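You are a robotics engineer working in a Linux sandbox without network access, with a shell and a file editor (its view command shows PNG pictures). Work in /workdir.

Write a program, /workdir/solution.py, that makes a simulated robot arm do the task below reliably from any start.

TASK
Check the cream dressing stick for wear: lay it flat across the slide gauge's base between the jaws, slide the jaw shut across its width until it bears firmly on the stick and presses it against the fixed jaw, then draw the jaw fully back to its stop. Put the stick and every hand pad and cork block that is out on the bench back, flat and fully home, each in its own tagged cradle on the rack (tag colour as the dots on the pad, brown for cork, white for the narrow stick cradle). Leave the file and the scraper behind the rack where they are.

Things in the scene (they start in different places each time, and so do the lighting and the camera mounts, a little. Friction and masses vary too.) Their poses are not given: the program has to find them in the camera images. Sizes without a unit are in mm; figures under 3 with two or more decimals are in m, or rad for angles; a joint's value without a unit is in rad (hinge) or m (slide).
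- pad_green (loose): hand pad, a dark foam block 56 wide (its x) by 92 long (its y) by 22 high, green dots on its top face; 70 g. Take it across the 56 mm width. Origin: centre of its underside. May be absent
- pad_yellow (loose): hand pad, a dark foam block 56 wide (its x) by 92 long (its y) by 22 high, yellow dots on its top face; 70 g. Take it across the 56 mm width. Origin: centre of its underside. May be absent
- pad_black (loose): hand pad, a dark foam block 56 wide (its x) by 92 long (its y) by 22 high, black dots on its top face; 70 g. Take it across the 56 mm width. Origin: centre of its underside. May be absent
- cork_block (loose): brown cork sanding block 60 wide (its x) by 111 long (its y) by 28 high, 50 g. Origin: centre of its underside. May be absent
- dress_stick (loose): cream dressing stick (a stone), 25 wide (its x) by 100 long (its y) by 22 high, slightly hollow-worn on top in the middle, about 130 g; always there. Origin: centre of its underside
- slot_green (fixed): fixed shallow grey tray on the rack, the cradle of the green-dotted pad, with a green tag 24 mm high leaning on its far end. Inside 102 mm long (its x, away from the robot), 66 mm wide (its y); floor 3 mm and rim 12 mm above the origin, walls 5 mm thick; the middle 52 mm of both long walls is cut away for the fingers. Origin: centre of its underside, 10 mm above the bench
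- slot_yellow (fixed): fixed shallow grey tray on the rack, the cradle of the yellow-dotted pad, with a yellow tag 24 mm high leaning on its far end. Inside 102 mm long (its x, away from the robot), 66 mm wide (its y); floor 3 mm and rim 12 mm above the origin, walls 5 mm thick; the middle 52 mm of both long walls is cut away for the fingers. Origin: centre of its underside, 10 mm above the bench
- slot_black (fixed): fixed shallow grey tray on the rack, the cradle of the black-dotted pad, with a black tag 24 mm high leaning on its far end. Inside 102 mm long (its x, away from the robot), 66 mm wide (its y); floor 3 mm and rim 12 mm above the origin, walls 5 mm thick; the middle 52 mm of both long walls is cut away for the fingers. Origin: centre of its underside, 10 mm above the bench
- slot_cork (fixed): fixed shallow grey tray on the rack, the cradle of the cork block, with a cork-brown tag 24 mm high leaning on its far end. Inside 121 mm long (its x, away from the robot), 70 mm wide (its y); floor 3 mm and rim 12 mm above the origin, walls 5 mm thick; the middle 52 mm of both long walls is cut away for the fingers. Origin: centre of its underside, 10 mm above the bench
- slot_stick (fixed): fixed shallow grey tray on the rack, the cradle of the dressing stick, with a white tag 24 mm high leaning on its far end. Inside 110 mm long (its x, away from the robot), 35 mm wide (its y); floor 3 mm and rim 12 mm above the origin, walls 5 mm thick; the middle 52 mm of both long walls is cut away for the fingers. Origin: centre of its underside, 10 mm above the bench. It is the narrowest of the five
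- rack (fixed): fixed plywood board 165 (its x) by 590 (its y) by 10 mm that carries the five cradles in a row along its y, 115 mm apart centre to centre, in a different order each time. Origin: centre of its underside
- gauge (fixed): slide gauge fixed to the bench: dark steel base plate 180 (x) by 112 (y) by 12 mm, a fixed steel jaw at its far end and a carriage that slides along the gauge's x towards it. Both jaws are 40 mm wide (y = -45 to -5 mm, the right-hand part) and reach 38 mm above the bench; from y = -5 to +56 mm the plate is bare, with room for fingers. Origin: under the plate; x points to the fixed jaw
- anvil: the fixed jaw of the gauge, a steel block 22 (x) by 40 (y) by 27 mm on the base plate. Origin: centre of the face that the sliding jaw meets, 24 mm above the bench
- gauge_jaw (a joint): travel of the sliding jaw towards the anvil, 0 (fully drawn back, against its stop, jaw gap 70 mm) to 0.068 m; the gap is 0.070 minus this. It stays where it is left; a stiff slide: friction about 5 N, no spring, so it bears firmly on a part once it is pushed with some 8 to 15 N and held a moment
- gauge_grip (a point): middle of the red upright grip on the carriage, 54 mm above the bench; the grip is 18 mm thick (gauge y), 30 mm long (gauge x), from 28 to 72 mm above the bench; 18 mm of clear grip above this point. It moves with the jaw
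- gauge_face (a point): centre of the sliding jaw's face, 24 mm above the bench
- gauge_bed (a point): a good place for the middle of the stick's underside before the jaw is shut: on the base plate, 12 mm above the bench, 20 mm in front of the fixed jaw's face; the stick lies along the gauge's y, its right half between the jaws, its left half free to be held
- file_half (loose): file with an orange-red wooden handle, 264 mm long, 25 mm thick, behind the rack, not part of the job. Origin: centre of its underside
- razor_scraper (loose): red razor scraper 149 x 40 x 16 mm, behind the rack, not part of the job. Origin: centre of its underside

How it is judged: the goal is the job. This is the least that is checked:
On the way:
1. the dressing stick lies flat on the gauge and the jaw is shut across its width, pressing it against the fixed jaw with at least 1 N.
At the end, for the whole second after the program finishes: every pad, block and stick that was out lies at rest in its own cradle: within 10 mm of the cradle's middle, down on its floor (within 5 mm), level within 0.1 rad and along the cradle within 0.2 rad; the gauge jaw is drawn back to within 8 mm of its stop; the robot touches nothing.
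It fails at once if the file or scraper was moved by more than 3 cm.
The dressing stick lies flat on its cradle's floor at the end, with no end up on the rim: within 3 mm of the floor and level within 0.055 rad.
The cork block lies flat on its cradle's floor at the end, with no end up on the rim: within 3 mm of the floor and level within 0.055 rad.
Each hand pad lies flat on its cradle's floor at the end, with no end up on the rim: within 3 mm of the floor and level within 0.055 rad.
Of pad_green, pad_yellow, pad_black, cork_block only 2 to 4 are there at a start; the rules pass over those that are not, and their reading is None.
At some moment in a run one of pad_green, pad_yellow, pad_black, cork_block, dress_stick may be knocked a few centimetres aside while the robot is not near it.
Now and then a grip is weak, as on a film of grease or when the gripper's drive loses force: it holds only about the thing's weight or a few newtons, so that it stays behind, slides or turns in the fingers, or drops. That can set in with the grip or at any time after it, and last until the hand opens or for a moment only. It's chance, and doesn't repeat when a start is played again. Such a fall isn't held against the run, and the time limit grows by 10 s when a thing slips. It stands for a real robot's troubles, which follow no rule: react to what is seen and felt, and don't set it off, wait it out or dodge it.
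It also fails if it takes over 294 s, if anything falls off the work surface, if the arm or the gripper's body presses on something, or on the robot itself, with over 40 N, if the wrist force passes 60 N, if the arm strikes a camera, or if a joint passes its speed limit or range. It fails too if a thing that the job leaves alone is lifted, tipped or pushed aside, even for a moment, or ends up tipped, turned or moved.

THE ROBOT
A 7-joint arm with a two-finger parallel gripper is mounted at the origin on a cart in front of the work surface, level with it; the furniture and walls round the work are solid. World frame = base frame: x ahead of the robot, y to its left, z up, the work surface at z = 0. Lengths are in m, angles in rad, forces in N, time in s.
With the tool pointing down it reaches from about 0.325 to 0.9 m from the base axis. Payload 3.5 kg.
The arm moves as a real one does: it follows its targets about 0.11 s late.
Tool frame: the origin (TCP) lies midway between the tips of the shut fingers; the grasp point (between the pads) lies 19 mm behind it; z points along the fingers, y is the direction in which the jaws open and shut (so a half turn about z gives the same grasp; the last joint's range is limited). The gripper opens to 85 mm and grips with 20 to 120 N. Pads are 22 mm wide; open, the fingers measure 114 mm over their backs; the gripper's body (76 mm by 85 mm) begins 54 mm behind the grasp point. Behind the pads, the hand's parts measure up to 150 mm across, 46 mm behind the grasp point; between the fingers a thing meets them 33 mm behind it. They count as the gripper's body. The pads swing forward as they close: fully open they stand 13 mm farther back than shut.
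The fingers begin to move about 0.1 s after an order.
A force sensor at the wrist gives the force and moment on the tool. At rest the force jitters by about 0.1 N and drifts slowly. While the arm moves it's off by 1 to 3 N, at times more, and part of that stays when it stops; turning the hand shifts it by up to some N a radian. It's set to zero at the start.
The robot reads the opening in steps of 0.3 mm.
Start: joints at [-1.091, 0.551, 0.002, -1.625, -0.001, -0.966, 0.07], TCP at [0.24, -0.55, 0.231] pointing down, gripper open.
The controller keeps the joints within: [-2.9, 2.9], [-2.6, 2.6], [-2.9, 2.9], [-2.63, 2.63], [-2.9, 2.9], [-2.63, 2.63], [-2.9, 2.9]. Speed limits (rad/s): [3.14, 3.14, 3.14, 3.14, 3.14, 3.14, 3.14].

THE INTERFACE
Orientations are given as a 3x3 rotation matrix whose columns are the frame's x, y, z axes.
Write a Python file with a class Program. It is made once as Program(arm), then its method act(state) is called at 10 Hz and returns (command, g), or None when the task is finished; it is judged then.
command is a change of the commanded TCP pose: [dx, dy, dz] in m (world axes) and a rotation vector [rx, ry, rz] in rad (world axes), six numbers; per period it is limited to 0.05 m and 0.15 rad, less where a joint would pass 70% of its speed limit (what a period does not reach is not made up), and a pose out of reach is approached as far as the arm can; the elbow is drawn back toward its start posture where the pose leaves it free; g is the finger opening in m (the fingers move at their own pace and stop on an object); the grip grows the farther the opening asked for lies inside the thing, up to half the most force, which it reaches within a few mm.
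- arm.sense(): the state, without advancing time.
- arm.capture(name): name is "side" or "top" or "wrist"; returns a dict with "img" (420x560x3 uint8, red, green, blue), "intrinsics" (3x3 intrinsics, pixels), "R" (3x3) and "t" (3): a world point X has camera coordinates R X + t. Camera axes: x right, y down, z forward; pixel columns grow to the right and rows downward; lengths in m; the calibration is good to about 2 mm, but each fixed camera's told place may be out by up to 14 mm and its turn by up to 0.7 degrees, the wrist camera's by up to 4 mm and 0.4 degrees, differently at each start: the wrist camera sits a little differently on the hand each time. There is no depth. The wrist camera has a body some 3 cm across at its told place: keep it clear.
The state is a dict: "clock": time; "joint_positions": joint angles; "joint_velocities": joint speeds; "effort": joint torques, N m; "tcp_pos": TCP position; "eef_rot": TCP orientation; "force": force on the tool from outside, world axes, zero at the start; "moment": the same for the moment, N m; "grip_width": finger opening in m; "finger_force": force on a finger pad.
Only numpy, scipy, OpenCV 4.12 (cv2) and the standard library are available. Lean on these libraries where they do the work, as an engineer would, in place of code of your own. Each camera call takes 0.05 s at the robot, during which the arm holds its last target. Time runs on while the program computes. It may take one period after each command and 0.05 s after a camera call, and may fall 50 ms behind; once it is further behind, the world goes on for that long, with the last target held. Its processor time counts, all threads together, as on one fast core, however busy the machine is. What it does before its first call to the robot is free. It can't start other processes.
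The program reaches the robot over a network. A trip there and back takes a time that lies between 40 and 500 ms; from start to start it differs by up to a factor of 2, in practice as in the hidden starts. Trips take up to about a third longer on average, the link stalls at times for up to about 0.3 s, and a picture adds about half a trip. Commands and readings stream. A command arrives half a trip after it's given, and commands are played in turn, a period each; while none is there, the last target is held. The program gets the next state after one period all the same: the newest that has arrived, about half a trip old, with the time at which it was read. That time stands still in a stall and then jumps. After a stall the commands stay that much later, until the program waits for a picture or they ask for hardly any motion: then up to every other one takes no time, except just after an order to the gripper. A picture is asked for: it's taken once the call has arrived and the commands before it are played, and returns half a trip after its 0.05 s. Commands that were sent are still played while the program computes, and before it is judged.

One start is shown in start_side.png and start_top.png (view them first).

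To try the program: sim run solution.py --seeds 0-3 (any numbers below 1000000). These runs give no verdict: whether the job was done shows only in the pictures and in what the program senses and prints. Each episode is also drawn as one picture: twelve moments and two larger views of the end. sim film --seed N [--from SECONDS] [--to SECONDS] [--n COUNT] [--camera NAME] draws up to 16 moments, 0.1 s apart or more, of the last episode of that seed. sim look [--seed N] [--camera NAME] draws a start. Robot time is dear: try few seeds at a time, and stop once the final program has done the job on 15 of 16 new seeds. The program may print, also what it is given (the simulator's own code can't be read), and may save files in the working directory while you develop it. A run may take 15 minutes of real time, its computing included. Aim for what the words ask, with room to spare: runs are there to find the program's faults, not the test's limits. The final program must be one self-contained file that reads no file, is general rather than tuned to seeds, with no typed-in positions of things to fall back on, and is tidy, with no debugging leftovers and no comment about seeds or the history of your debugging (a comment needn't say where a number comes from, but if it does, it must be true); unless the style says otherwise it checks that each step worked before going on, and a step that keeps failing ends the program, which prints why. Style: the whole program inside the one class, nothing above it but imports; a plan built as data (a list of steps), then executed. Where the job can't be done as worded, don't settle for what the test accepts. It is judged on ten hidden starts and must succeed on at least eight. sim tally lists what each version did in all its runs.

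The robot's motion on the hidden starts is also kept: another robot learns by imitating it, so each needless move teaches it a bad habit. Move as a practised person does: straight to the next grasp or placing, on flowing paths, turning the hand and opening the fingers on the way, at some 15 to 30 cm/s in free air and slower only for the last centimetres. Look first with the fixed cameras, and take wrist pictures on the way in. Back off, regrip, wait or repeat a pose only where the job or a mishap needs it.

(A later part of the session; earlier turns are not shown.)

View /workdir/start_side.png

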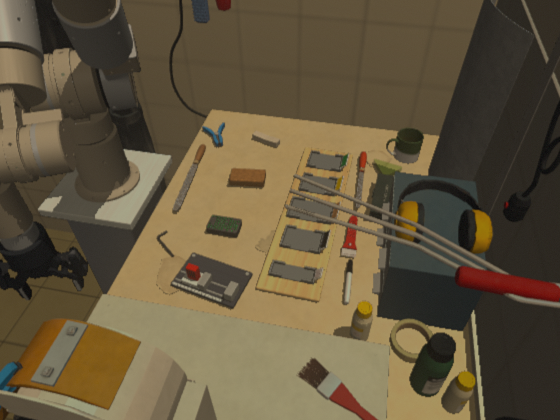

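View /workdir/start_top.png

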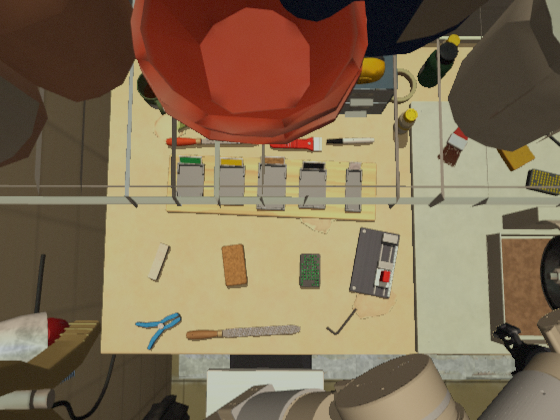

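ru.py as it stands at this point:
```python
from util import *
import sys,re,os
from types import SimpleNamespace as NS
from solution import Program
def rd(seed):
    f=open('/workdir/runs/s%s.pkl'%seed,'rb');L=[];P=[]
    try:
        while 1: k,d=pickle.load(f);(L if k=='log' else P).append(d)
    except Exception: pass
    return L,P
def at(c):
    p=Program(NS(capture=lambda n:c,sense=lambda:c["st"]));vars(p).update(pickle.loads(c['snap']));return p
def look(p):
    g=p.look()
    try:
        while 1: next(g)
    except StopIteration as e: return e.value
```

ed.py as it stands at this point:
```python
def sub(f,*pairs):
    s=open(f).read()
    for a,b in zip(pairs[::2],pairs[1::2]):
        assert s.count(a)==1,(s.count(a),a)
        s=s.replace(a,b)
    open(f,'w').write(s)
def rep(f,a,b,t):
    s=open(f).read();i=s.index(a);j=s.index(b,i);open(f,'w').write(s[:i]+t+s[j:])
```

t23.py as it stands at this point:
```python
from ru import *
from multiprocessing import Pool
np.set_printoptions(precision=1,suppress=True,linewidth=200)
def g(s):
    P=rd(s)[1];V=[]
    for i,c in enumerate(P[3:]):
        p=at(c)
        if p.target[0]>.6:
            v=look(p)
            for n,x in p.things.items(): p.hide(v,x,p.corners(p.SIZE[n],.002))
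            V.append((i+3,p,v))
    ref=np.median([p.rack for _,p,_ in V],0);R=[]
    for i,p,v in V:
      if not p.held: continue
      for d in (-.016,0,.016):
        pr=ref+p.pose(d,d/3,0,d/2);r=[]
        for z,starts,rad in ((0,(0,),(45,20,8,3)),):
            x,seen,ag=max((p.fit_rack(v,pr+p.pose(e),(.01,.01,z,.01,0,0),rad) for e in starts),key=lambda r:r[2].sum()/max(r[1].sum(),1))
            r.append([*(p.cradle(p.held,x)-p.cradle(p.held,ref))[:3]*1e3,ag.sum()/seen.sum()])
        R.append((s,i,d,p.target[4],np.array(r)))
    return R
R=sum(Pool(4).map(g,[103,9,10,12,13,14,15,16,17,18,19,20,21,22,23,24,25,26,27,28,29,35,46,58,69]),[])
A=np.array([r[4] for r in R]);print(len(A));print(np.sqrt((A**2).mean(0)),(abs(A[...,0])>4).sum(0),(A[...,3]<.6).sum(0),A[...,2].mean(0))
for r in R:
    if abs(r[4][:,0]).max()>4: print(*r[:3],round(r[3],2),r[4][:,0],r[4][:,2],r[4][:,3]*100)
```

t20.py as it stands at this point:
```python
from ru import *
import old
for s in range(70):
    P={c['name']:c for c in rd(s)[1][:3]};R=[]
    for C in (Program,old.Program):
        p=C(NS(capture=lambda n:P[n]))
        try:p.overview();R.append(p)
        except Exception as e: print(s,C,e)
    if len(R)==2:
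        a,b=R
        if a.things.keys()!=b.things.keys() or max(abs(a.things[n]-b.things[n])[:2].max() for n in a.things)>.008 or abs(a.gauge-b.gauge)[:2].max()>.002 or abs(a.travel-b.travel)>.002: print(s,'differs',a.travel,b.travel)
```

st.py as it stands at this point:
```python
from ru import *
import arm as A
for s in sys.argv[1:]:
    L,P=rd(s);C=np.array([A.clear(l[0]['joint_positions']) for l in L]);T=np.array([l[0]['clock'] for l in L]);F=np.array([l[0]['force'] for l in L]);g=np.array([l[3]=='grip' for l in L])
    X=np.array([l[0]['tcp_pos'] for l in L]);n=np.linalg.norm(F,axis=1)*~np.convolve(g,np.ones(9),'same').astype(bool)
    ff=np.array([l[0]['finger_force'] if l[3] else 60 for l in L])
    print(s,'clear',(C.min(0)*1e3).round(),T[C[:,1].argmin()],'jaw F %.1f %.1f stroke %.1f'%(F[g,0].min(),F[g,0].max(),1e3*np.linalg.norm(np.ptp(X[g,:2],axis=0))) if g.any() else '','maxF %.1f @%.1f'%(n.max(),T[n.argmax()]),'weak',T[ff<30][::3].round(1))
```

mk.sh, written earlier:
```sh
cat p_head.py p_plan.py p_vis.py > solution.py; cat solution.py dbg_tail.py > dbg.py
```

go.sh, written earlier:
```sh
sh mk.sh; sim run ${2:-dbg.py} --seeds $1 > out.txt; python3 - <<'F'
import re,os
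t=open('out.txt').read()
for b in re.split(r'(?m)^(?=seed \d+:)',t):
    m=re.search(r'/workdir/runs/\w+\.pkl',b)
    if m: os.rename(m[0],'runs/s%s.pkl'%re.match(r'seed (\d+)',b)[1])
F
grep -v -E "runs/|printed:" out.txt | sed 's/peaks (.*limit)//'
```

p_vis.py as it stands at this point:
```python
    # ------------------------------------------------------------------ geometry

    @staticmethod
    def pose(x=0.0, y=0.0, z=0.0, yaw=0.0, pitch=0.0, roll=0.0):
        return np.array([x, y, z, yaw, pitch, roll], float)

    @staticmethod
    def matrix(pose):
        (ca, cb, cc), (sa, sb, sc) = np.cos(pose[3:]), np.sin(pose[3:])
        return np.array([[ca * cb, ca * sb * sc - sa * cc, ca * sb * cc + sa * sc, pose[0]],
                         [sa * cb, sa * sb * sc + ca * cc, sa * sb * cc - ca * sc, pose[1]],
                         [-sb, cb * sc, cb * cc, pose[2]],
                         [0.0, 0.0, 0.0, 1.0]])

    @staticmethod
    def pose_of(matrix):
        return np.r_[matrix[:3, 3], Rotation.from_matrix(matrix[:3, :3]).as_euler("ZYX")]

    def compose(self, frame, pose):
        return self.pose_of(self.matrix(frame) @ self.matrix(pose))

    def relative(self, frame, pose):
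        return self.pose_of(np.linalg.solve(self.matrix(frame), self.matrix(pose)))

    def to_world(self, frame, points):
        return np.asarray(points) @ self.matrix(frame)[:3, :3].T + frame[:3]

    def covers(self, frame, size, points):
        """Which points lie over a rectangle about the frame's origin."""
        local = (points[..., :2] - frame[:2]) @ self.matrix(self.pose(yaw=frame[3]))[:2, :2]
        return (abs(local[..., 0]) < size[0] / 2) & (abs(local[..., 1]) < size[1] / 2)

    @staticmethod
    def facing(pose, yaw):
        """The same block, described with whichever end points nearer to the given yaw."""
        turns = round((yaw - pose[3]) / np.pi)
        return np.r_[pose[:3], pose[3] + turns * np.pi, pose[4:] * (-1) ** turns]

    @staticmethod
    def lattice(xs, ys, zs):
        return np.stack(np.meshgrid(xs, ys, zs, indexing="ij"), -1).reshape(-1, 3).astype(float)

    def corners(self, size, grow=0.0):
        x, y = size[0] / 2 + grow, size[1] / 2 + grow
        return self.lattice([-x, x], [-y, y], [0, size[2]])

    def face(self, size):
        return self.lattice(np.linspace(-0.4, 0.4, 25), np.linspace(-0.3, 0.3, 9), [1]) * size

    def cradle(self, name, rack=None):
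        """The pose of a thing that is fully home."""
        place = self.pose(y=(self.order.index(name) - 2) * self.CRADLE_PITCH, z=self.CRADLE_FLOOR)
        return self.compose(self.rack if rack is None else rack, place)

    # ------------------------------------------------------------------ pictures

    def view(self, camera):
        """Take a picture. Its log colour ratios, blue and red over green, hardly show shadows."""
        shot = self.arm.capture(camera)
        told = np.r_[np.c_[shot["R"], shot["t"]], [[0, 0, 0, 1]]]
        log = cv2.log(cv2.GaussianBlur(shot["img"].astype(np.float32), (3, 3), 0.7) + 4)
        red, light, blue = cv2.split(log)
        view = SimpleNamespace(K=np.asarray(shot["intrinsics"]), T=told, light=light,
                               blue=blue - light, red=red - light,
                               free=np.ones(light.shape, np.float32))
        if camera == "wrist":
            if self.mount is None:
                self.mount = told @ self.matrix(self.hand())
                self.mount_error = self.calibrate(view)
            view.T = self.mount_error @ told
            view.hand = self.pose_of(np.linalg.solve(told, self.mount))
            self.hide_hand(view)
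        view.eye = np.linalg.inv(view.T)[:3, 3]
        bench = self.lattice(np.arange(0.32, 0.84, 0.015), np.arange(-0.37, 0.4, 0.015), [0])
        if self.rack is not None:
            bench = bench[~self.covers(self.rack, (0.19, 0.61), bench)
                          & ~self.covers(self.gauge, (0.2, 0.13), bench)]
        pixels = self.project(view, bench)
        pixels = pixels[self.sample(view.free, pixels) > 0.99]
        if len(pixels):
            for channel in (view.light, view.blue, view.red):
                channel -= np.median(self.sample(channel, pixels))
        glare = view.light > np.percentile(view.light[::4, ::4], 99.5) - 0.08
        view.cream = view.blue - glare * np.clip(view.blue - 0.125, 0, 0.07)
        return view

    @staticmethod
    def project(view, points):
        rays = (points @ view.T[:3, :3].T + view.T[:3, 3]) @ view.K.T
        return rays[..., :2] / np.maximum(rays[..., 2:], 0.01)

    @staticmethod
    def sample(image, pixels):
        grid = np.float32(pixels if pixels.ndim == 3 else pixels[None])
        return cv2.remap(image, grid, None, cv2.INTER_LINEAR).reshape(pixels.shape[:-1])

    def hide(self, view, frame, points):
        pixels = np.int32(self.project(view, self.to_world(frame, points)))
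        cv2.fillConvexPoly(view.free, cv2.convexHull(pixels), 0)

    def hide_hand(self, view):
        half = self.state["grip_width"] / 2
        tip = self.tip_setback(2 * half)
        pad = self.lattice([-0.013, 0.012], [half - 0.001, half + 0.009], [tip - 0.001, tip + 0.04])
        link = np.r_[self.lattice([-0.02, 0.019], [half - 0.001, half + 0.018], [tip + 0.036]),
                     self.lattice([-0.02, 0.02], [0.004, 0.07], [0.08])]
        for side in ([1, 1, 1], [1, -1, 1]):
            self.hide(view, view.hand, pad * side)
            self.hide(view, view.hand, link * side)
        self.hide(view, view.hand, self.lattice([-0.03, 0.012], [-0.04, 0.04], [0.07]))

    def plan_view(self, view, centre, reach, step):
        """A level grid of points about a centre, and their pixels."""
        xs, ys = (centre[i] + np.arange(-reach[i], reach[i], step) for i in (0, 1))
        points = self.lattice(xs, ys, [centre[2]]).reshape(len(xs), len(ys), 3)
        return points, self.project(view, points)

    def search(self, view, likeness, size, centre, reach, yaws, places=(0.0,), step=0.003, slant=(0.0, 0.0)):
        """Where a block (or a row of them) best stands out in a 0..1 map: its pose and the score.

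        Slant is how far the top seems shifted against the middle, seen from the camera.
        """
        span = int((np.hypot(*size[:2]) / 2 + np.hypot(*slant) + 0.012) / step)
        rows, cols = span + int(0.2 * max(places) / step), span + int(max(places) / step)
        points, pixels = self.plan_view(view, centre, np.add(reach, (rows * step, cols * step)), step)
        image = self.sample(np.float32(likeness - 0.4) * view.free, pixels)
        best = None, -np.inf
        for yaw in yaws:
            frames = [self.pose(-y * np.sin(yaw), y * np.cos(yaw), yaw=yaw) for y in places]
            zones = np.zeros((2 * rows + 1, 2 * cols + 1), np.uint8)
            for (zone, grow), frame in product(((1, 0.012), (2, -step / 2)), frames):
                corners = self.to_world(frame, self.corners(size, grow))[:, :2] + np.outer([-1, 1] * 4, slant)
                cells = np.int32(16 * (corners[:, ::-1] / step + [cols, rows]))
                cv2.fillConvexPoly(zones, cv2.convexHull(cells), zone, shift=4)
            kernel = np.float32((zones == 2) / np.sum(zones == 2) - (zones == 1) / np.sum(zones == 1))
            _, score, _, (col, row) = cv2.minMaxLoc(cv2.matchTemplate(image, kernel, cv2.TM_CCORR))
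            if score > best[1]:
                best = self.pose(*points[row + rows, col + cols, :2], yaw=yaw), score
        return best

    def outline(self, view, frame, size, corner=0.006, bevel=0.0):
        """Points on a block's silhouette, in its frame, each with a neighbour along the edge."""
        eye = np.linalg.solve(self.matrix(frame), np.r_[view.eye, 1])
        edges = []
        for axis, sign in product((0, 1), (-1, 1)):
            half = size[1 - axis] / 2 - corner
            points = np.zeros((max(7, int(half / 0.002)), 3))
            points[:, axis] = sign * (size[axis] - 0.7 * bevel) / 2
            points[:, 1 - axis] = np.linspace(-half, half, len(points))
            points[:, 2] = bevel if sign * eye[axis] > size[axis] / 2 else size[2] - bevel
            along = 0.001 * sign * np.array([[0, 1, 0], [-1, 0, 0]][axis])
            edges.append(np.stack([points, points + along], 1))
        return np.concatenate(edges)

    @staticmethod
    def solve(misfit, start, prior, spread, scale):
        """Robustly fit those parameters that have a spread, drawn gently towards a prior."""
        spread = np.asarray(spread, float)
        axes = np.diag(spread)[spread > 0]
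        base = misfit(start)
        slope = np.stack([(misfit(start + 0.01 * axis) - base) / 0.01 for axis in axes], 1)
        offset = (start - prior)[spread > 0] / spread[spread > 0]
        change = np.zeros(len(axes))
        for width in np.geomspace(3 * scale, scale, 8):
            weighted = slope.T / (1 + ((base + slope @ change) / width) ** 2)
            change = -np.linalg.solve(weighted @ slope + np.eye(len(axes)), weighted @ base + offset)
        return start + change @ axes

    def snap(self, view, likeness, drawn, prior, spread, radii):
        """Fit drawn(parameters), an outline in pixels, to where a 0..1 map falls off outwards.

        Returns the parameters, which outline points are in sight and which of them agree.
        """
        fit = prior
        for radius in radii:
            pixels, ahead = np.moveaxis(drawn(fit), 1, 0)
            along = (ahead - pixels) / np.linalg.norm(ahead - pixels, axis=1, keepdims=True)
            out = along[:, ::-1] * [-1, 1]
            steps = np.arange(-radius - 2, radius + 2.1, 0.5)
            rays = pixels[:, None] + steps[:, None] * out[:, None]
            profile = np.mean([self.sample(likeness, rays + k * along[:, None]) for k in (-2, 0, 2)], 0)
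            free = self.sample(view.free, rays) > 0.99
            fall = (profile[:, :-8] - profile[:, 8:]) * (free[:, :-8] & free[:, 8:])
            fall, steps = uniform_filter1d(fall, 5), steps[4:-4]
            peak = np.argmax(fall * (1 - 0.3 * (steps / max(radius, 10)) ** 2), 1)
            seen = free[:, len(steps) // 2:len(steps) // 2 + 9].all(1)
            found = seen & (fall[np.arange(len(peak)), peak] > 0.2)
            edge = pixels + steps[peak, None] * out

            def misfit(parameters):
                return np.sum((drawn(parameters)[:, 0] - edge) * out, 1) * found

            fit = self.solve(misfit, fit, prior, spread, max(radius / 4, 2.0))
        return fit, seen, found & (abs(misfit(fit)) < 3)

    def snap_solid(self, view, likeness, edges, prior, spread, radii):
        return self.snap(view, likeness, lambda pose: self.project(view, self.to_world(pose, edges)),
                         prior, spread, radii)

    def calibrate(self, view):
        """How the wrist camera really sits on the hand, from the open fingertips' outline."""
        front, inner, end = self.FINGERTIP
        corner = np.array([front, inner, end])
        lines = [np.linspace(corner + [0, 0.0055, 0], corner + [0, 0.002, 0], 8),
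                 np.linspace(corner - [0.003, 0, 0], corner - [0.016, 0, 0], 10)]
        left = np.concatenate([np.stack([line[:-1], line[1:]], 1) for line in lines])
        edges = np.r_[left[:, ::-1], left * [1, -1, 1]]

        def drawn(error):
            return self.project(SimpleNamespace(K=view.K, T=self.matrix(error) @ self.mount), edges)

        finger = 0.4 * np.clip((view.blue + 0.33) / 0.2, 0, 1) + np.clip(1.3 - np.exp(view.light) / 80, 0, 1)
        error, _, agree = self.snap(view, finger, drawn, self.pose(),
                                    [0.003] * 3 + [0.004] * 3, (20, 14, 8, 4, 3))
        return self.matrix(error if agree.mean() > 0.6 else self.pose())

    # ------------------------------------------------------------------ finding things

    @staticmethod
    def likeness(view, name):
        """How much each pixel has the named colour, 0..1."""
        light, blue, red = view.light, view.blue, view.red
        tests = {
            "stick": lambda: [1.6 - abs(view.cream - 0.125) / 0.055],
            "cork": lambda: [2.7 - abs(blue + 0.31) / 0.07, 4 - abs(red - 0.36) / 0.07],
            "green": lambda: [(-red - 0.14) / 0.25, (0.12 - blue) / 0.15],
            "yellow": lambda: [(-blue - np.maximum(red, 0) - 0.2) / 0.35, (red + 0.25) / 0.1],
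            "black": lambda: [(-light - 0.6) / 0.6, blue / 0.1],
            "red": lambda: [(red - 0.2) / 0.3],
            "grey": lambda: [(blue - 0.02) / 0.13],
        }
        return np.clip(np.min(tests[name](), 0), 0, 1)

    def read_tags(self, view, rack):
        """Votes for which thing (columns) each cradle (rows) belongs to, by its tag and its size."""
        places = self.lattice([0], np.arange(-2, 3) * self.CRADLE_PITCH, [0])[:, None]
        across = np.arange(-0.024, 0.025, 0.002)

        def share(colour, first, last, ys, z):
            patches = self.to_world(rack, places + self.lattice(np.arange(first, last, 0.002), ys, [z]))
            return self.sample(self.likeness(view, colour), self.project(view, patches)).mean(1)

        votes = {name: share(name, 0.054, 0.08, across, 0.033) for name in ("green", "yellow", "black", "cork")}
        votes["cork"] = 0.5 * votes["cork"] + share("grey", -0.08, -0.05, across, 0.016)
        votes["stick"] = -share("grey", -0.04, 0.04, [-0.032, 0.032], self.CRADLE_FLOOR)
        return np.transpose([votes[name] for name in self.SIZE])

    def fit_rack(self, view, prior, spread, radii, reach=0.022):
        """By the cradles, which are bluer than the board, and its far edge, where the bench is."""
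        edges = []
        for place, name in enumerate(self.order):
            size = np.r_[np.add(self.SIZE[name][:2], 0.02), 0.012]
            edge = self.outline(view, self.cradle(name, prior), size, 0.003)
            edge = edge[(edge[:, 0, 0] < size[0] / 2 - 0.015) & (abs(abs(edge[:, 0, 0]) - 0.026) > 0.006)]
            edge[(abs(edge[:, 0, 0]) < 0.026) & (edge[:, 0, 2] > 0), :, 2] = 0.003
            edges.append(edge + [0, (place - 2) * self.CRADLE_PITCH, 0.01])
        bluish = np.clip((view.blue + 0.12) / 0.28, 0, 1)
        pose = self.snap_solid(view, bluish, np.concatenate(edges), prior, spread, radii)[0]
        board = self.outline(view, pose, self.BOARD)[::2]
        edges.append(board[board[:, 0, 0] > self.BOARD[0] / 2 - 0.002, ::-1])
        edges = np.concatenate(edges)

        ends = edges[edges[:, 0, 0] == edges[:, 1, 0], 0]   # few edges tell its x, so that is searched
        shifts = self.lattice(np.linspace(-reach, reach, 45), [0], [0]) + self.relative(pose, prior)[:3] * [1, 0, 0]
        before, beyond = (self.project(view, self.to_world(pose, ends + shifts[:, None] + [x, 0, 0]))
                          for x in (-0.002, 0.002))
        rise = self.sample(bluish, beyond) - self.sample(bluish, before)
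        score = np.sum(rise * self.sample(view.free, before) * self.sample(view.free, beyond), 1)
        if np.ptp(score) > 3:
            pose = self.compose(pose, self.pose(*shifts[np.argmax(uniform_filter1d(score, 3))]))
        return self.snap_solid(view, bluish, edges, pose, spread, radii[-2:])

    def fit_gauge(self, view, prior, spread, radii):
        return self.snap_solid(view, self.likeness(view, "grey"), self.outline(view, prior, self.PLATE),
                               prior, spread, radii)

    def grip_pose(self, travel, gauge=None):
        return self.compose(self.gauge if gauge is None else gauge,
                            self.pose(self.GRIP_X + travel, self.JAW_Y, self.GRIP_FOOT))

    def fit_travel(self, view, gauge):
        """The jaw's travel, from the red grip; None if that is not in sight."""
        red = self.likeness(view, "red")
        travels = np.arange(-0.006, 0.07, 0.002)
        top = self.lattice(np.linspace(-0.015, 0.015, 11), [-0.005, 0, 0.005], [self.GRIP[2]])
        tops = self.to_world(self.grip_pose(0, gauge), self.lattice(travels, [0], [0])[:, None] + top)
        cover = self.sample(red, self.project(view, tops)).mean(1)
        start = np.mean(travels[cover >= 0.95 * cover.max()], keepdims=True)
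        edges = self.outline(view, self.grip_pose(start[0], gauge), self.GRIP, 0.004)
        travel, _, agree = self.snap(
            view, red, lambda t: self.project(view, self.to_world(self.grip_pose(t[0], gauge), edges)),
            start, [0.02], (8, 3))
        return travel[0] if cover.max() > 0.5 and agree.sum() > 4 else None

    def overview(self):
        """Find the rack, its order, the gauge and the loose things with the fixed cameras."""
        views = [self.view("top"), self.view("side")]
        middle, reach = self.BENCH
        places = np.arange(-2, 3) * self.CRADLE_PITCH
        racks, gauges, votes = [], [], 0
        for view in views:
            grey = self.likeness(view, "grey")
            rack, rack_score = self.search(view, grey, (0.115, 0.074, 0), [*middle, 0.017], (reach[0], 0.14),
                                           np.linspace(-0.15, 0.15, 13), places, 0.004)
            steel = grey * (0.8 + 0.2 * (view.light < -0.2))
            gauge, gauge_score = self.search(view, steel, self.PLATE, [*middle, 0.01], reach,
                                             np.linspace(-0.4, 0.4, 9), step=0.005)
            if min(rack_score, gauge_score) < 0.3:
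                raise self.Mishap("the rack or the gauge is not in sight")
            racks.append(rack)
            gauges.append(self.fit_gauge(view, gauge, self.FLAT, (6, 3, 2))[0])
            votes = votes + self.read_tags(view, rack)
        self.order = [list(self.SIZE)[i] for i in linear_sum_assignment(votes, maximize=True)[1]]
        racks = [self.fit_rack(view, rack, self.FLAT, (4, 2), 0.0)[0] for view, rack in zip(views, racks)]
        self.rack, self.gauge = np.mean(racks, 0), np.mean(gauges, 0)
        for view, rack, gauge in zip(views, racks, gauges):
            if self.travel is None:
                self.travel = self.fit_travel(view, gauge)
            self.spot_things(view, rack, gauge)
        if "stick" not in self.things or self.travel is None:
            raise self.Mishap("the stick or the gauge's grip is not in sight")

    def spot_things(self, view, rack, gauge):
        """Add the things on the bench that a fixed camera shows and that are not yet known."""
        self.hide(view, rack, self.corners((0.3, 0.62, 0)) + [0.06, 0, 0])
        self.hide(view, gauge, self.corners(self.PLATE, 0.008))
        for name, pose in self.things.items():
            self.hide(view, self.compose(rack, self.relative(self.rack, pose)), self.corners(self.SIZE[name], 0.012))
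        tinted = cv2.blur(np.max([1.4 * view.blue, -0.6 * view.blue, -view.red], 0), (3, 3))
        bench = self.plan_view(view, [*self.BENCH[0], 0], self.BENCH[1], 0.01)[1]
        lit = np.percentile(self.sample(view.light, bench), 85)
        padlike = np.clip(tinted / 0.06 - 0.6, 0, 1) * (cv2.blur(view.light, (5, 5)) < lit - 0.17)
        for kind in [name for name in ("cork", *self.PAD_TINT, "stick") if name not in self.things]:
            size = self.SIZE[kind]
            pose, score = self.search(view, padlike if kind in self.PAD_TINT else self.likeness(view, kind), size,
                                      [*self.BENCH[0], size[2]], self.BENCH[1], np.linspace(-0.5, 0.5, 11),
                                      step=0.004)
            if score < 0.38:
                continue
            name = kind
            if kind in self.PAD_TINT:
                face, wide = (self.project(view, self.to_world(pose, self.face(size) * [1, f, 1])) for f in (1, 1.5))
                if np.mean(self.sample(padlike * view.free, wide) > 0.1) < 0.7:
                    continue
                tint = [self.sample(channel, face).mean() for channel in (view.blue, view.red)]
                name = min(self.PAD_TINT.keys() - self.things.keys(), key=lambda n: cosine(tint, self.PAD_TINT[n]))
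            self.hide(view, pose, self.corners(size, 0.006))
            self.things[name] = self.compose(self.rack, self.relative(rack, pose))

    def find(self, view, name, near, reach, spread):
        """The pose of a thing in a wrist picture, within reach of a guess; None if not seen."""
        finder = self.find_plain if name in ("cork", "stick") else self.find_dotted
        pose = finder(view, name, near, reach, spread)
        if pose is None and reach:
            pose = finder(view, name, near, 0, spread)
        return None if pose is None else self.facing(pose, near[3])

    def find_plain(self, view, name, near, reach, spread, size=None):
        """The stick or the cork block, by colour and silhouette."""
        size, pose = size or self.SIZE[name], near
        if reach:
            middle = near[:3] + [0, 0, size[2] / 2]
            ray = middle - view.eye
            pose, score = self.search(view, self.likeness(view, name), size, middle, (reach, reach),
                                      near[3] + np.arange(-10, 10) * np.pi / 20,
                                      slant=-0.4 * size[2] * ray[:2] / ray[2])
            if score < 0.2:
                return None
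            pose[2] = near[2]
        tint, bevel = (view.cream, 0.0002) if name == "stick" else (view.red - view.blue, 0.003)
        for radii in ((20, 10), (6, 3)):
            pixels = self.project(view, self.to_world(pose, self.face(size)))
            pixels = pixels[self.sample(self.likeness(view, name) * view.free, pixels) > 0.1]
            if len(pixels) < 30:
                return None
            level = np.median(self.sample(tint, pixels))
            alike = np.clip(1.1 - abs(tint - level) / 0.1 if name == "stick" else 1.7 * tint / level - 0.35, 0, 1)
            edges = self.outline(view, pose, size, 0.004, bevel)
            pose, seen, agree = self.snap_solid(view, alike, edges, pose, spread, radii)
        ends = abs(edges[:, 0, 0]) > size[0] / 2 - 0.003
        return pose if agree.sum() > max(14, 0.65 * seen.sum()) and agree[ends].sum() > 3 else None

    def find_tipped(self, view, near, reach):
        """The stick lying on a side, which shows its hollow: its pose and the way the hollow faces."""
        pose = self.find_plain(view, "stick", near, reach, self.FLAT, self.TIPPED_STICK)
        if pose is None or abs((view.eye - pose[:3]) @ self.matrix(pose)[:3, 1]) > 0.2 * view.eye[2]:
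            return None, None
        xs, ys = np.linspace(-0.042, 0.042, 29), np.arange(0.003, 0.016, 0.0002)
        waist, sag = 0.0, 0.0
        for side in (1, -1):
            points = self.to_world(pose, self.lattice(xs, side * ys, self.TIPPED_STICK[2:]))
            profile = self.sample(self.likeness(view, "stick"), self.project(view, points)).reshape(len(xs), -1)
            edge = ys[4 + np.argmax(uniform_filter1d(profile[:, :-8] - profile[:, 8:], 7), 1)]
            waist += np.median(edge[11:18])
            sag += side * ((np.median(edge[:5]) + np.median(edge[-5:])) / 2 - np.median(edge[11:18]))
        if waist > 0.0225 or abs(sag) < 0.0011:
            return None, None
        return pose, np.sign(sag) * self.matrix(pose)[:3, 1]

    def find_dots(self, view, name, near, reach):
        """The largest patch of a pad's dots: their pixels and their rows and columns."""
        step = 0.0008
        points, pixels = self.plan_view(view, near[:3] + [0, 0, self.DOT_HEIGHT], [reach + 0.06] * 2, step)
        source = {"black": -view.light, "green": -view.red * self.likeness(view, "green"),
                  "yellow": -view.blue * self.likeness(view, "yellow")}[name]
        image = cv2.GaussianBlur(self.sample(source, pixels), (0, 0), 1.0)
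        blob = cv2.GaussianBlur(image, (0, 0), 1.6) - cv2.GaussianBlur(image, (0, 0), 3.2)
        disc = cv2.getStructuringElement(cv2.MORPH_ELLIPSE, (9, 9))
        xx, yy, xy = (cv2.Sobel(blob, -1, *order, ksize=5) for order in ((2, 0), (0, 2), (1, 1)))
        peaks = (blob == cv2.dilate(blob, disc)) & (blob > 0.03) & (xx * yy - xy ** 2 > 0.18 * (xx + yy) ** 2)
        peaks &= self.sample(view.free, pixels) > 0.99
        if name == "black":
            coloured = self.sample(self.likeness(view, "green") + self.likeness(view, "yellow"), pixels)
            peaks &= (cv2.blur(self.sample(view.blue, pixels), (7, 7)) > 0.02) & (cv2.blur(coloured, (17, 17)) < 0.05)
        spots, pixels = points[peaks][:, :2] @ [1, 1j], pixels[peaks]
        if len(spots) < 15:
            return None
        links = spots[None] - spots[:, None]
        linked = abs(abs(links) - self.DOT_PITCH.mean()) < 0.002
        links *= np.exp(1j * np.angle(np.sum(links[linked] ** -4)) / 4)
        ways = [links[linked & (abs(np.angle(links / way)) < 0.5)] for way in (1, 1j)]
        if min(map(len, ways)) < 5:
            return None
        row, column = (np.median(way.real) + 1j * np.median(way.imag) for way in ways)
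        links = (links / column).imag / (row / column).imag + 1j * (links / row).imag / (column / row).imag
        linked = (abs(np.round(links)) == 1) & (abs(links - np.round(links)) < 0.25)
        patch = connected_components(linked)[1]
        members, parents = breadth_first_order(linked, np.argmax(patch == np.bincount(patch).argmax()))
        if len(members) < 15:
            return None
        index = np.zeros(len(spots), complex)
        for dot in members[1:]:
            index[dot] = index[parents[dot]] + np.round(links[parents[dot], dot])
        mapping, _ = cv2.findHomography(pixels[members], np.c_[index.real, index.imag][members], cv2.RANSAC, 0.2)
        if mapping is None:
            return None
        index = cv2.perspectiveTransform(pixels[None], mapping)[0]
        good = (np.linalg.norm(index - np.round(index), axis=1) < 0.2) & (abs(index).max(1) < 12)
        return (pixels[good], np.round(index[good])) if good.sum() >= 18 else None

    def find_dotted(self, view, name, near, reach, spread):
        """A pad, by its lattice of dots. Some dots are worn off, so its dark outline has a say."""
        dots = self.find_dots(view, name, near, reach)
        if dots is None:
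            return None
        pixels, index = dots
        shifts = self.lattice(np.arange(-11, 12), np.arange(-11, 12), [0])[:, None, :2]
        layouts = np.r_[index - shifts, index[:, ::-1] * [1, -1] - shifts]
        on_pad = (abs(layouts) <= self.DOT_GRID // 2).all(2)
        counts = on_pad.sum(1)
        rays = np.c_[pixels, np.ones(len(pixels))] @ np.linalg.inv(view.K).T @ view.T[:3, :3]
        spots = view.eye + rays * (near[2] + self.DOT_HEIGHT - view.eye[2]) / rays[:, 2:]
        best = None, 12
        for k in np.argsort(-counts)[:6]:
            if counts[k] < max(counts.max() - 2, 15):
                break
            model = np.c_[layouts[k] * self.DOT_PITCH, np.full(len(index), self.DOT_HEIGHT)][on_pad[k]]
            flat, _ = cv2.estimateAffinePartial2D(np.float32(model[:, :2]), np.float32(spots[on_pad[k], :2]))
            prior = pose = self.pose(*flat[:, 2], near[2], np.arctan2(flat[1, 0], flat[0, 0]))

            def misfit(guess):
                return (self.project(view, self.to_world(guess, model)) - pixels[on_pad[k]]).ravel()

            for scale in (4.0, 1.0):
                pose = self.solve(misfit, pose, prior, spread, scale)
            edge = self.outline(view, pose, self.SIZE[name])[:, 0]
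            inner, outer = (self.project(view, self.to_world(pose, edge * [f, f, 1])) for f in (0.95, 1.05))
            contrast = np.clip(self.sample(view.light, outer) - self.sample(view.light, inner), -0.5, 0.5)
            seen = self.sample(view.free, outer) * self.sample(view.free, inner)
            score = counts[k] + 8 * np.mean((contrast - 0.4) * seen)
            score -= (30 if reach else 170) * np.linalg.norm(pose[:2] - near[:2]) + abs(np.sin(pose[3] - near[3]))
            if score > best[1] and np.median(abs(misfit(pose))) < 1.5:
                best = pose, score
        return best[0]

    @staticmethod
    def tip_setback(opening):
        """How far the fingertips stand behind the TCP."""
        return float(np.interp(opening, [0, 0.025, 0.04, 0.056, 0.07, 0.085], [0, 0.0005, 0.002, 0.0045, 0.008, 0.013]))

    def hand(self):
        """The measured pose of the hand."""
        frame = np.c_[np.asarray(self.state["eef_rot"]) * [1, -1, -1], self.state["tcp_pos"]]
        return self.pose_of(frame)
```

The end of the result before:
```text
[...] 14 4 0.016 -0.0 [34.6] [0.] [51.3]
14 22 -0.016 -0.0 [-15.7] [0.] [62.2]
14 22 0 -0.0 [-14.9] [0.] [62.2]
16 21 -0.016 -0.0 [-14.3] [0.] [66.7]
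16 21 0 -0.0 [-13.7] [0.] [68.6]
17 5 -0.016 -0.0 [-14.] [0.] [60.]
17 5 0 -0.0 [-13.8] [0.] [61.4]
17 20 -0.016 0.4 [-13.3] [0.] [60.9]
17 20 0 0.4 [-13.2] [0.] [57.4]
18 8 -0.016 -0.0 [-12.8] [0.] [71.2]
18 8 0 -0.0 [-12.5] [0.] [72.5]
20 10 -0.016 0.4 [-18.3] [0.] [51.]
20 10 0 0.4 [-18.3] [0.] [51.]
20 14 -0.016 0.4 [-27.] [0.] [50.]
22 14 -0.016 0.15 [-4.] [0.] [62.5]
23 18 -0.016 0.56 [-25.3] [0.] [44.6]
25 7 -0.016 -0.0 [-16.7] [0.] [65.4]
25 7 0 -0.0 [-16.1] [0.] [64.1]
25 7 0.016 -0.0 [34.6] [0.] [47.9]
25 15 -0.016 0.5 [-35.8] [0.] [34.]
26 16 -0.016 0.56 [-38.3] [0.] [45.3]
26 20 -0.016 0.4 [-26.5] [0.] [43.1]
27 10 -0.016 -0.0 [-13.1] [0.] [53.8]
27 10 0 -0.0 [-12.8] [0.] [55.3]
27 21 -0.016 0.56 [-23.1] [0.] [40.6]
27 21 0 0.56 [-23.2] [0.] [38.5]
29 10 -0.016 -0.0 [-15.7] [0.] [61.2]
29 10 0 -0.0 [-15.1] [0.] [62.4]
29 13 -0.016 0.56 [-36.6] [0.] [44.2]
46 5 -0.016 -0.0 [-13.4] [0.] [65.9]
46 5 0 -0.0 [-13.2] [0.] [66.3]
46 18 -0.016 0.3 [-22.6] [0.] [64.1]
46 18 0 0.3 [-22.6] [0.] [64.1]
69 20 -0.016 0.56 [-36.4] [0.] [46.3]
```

```bash
cd /workdir && export OMP_NUM_THREADS=1; python3 - <<'E'
from ru import *
g=lambda a:np.uint8(np.clip(a,0,1)*255)[...,None].repeat(3,2);ims=[]
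for s,i in ((103,16),(9,12),(10,15),(25,7),(20,10)):
    c=rd(s)[1][i];p=at(c);v=p.view('wrist');E=[];o=p.snap_solid
    p.snap_solid=lambda v,l,e,*a:(E.append(e),o(v,l,e,*a))[1];p.fit_rack(v,p.rack,p.FLAT,(8,3));im=c['img'].copy();r=at(rd(s)[1][-1]).rack
    for u in p.project(v,p.to_world(r,E[-1][:,0])): cv2.circle(im,tuple(np.int32(u+.5)),1,(255,0,255),-1)
    ims+=[im,g((v.blue+.12)/.28),g((v.blue-v.red)*4+.9)]
save('a',grid(ims,3))
E
```

View /workdir/pics/a.png

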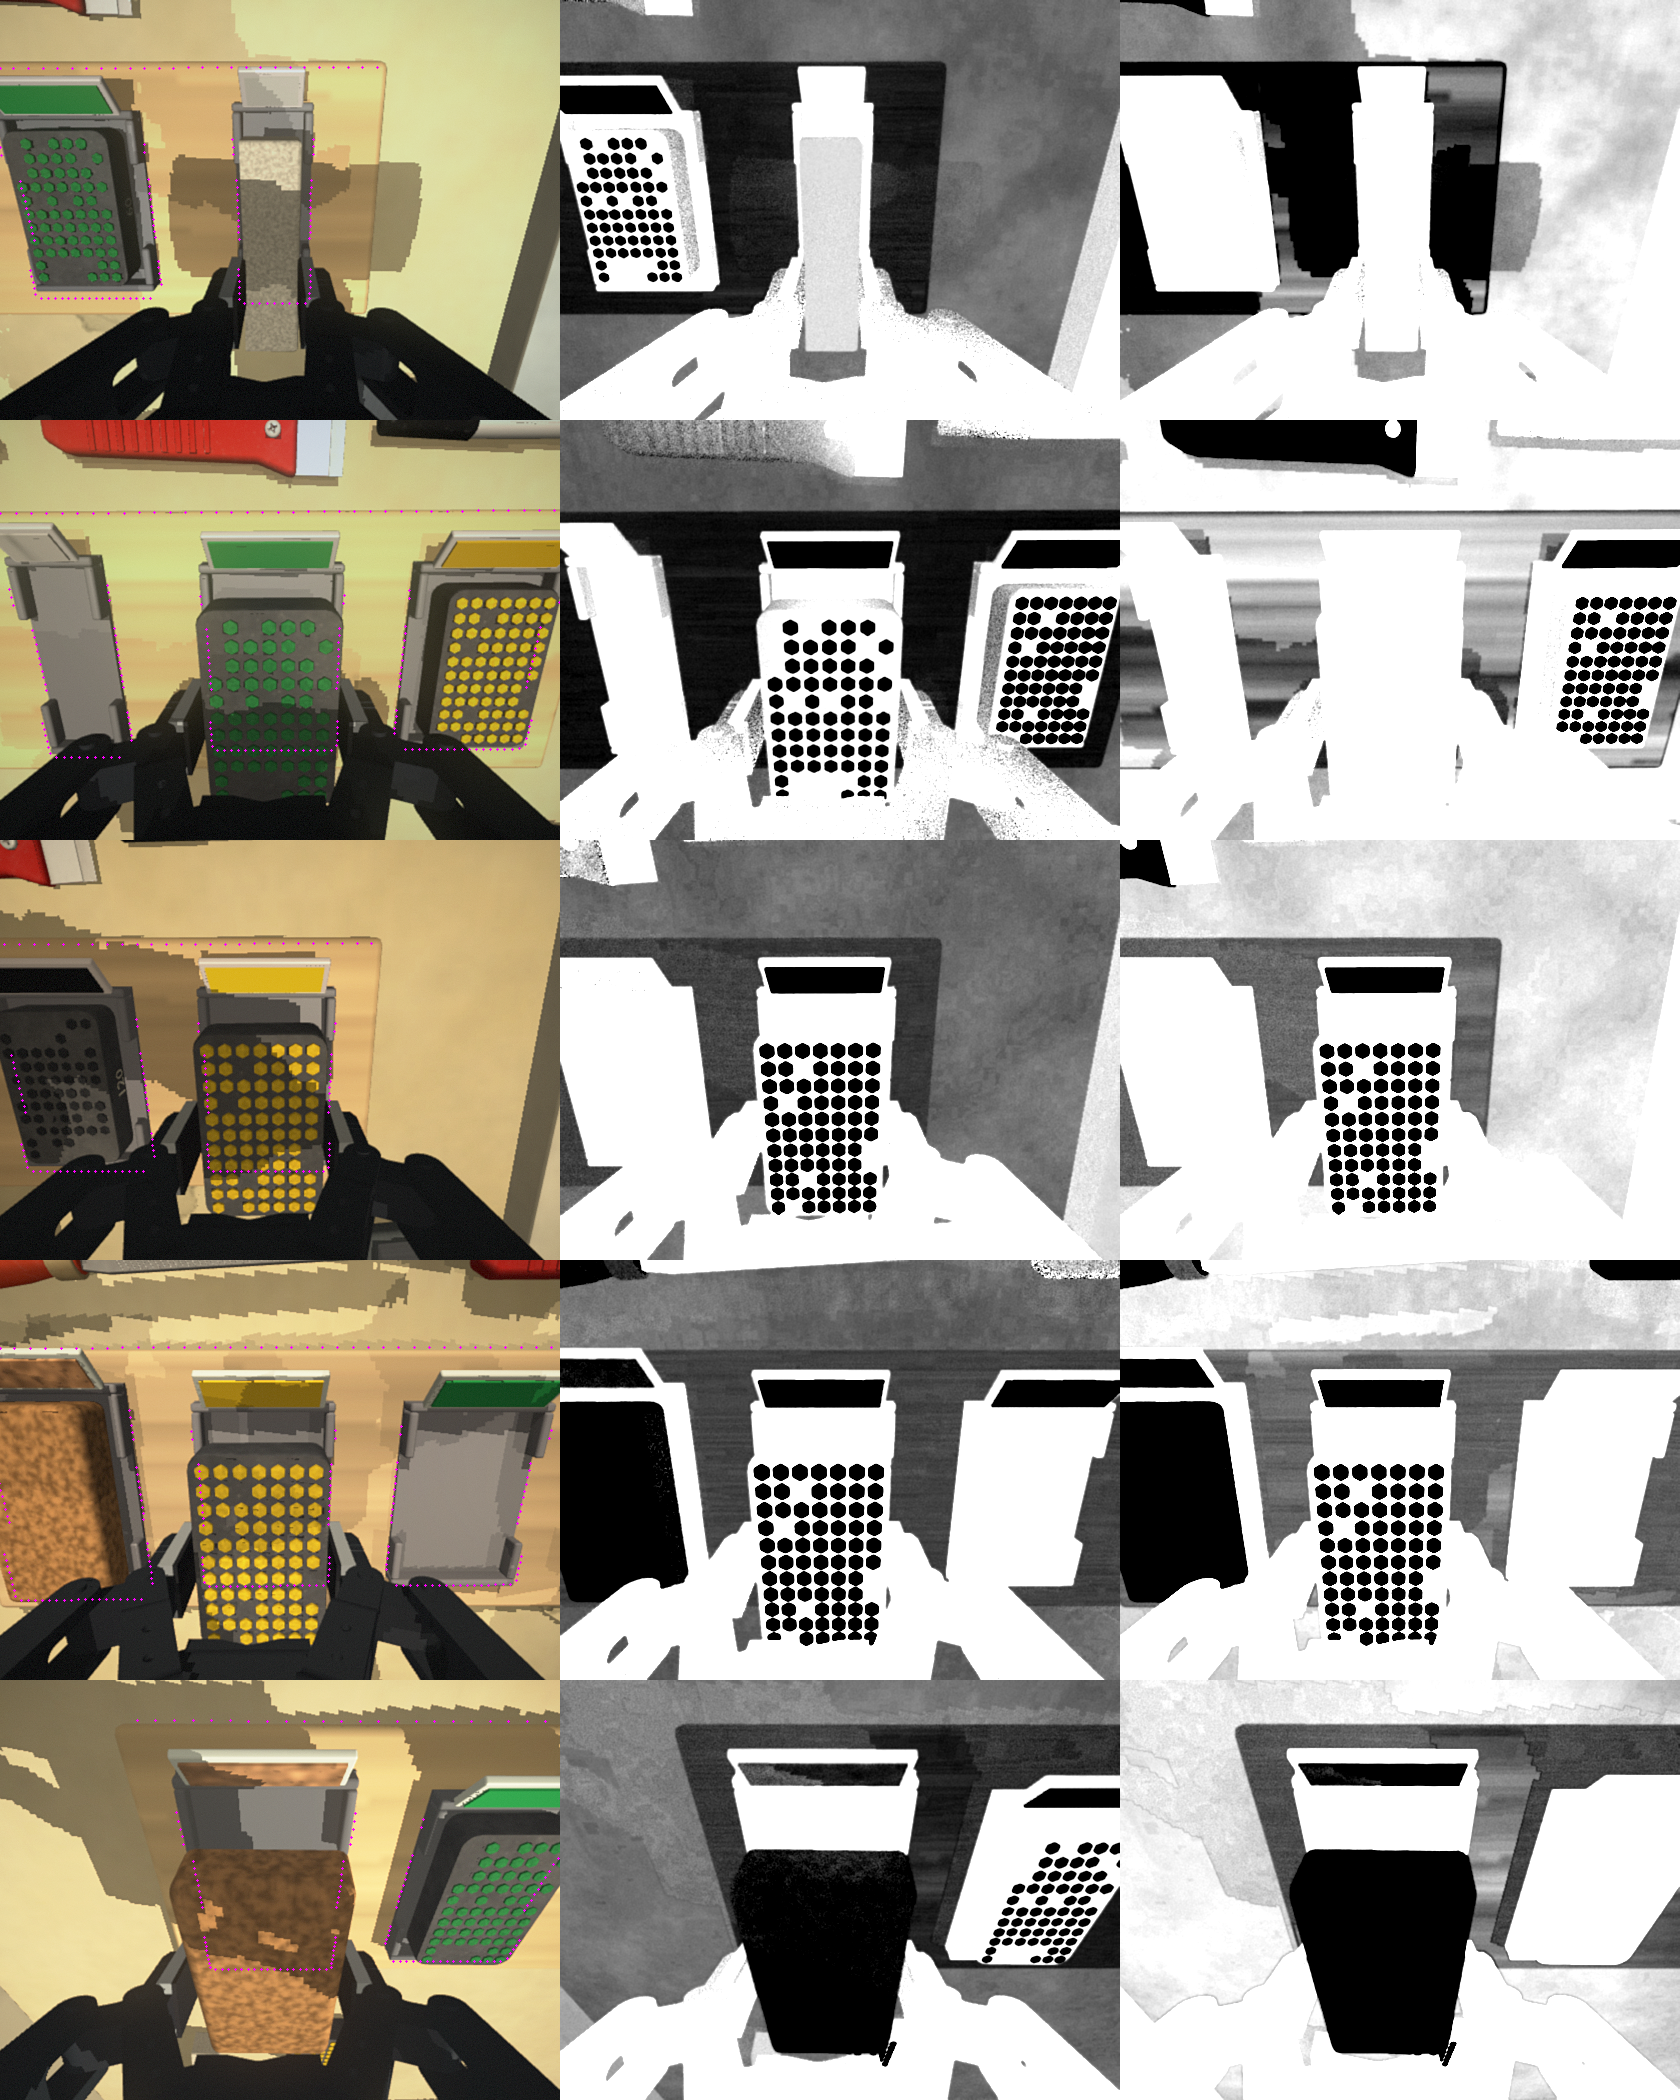

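```bash
cd /workdir && export OMP_NUM_THREADS=1; cat > e18.py <<'E'
from ed import *
f='p_vis.py'
rep(f,'''        edges.append(board[board[''','''    def fit_gauge''','''        far = board[board[:, 0, 0] > self.BOARD[0] / 2 - 0.002, ::-1]

        # Few edges run along the rack, so the far one is searched for; the tags' white does not count.
        shifts = self.lattice(self.relative(pose, prior)[0] + np.linspace(-reach, reach, 45), [0], [0])
        pixels = [self.project(view, self.to_world(pose, far[:, 0] + shifts[:, None] + [x, 0, 0]))
                  for x in (-0.0015, 0.0015)]
        before, beyond = (self.sample(bluish, side) for side in pixels)
        counted = self.sample(view.free, pixels[0]) * self.sample(view.free, pixels[1]) * (beyond < 0.85)
        score = np.sum(np.clip(beyond - before, 0, 0.2) * counted, 1)
        if np.ptp(score) > 1.5:
            pose = self.compose(pose, self.pose(*shifts[np.argmax(uniform_filter1d(score, 3))]))
        return self.snap_solid(view, 1.7 * bluish, np.concatenate([*edges, far]), pose, spread, radii[-2:])

''')
E
python3 e18.py; sh mk.sh; python3 t23.py; python3 t20.py; cat > tip_tail.py <<'E'
_B3=Program
class Program(_B3):
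    """test only: first turns the stick onto a side"""
    def pick(s,name,*a):
        r=yield from super().pick(name,*a)
        s._c=getattr(s,'_c',0)+(name=='stick')
        k=int(abs(s.BOARD[0]*0+s._k0)*1e6)
        if name=='stick' and s._c==1+k%2:
            s.hollow=s.matrix(s.target)[:3,1]*(1 if k//2%2 else -1)
            yield from s.turn_up_stick();raise s.Mishap('TEST tipped')
        return r
    def make_plan(s):
        s._k0=s.rack[1];p=super().make_plan();return p[:p.index(('stow','stick'))+1]
E
cat dbg.py tip_tail.py > tip.py; sh go.sh 10,13,16,22 tip.py; python3 st.py 10 13 16 22
```

```text
339
[[2.8 0.4 0.  1. ]] [5] [5] [0.]
21 16 -0.016 0.4 [-16.2] [0.] [12.9]
21 16 0.016 0.4 [17.] [0.] [1.4]
22 22 -0.016 0.5 [-20.9] [0.] [41.5]
22 22 0.016 0.5 [16.8] [0.] [84.6]
25 10 -0.016 0.4 [-27.] [0.] [46.6]
seed 10: ran (35.93 s, 0.6 s of it while the program computed)
  : {'wrist_N': 20.11, 'joint_speed': 0.44}
    10.5 s, lay_in_gauge: TEST tipped
    The jaw bears on the stick at a gap of about 26 mm.
    Done: the stick is gauged and everything is in its cradle.
seed 13: ran (36.18 s, 0.42 s of it while the program computed)
  : {'wrist_N': 24.82, 'joint_speed': 0.44}
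    10.5 s, lay_in_gauge: TEST tipped
    The jaw bears on the stick at a gap of about 25 mm.
    Done: the stick is gauged and everything is in its cradle.
seed 16: ran (36.91 s, 0.29 s of it while the program computed)
  : {'wrist_N': 19.1, 'joint_speed': 0.44}
    The jaw bears on the stick at a gap of about 25 mm.
    24.3 s, stow stick: TEST tipped
    Done: the stick is gauged and everything is in its cradle.
seed 22: ran (34.03 s, 0.53 s of it while the program computed)
  : {'wrist_N': 27.1, 'joint_speed': 0.4}
    The jaw bears on the stick at a gap of about 25 mm.
    22.9 s, stow stick: TEST tipped
    Done: the stick is gauged and everything is in its cradle.
seed 10 drawn, picture: /workdir/pics/film_134_10.png
seed 13 drawn, picture: /workdir/pics/film_134_13.png
seed 16 drawn, picture: /workdir/pics/film_134_16.png
seed 22 drawn, picture: /workdir/pics/film_134_22.png
4 run
10 clear [113.  35. 108. 183.] 34.4667 jaw F -15.1 7.4 stroke 45.3 maxF 3.1 @8.0 weak []
13 clear [103.  20. 104. 175.] 14.0417 jaw F -15.4 8.2 stroke 45.2 maxF 8.6 @30.1 weak []
16 clear [141.  51. 131. 207.] 27.7167 jaw F -14.2 7.0 stroke 45.2 maxF 13.2 @4.4 weak []
22 clear [85. -1. 66. 94.] 32.5 jaw F -13.6 7.2 stroke 45.2 maxF 26.1 @31.3 weak [28.4]
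```

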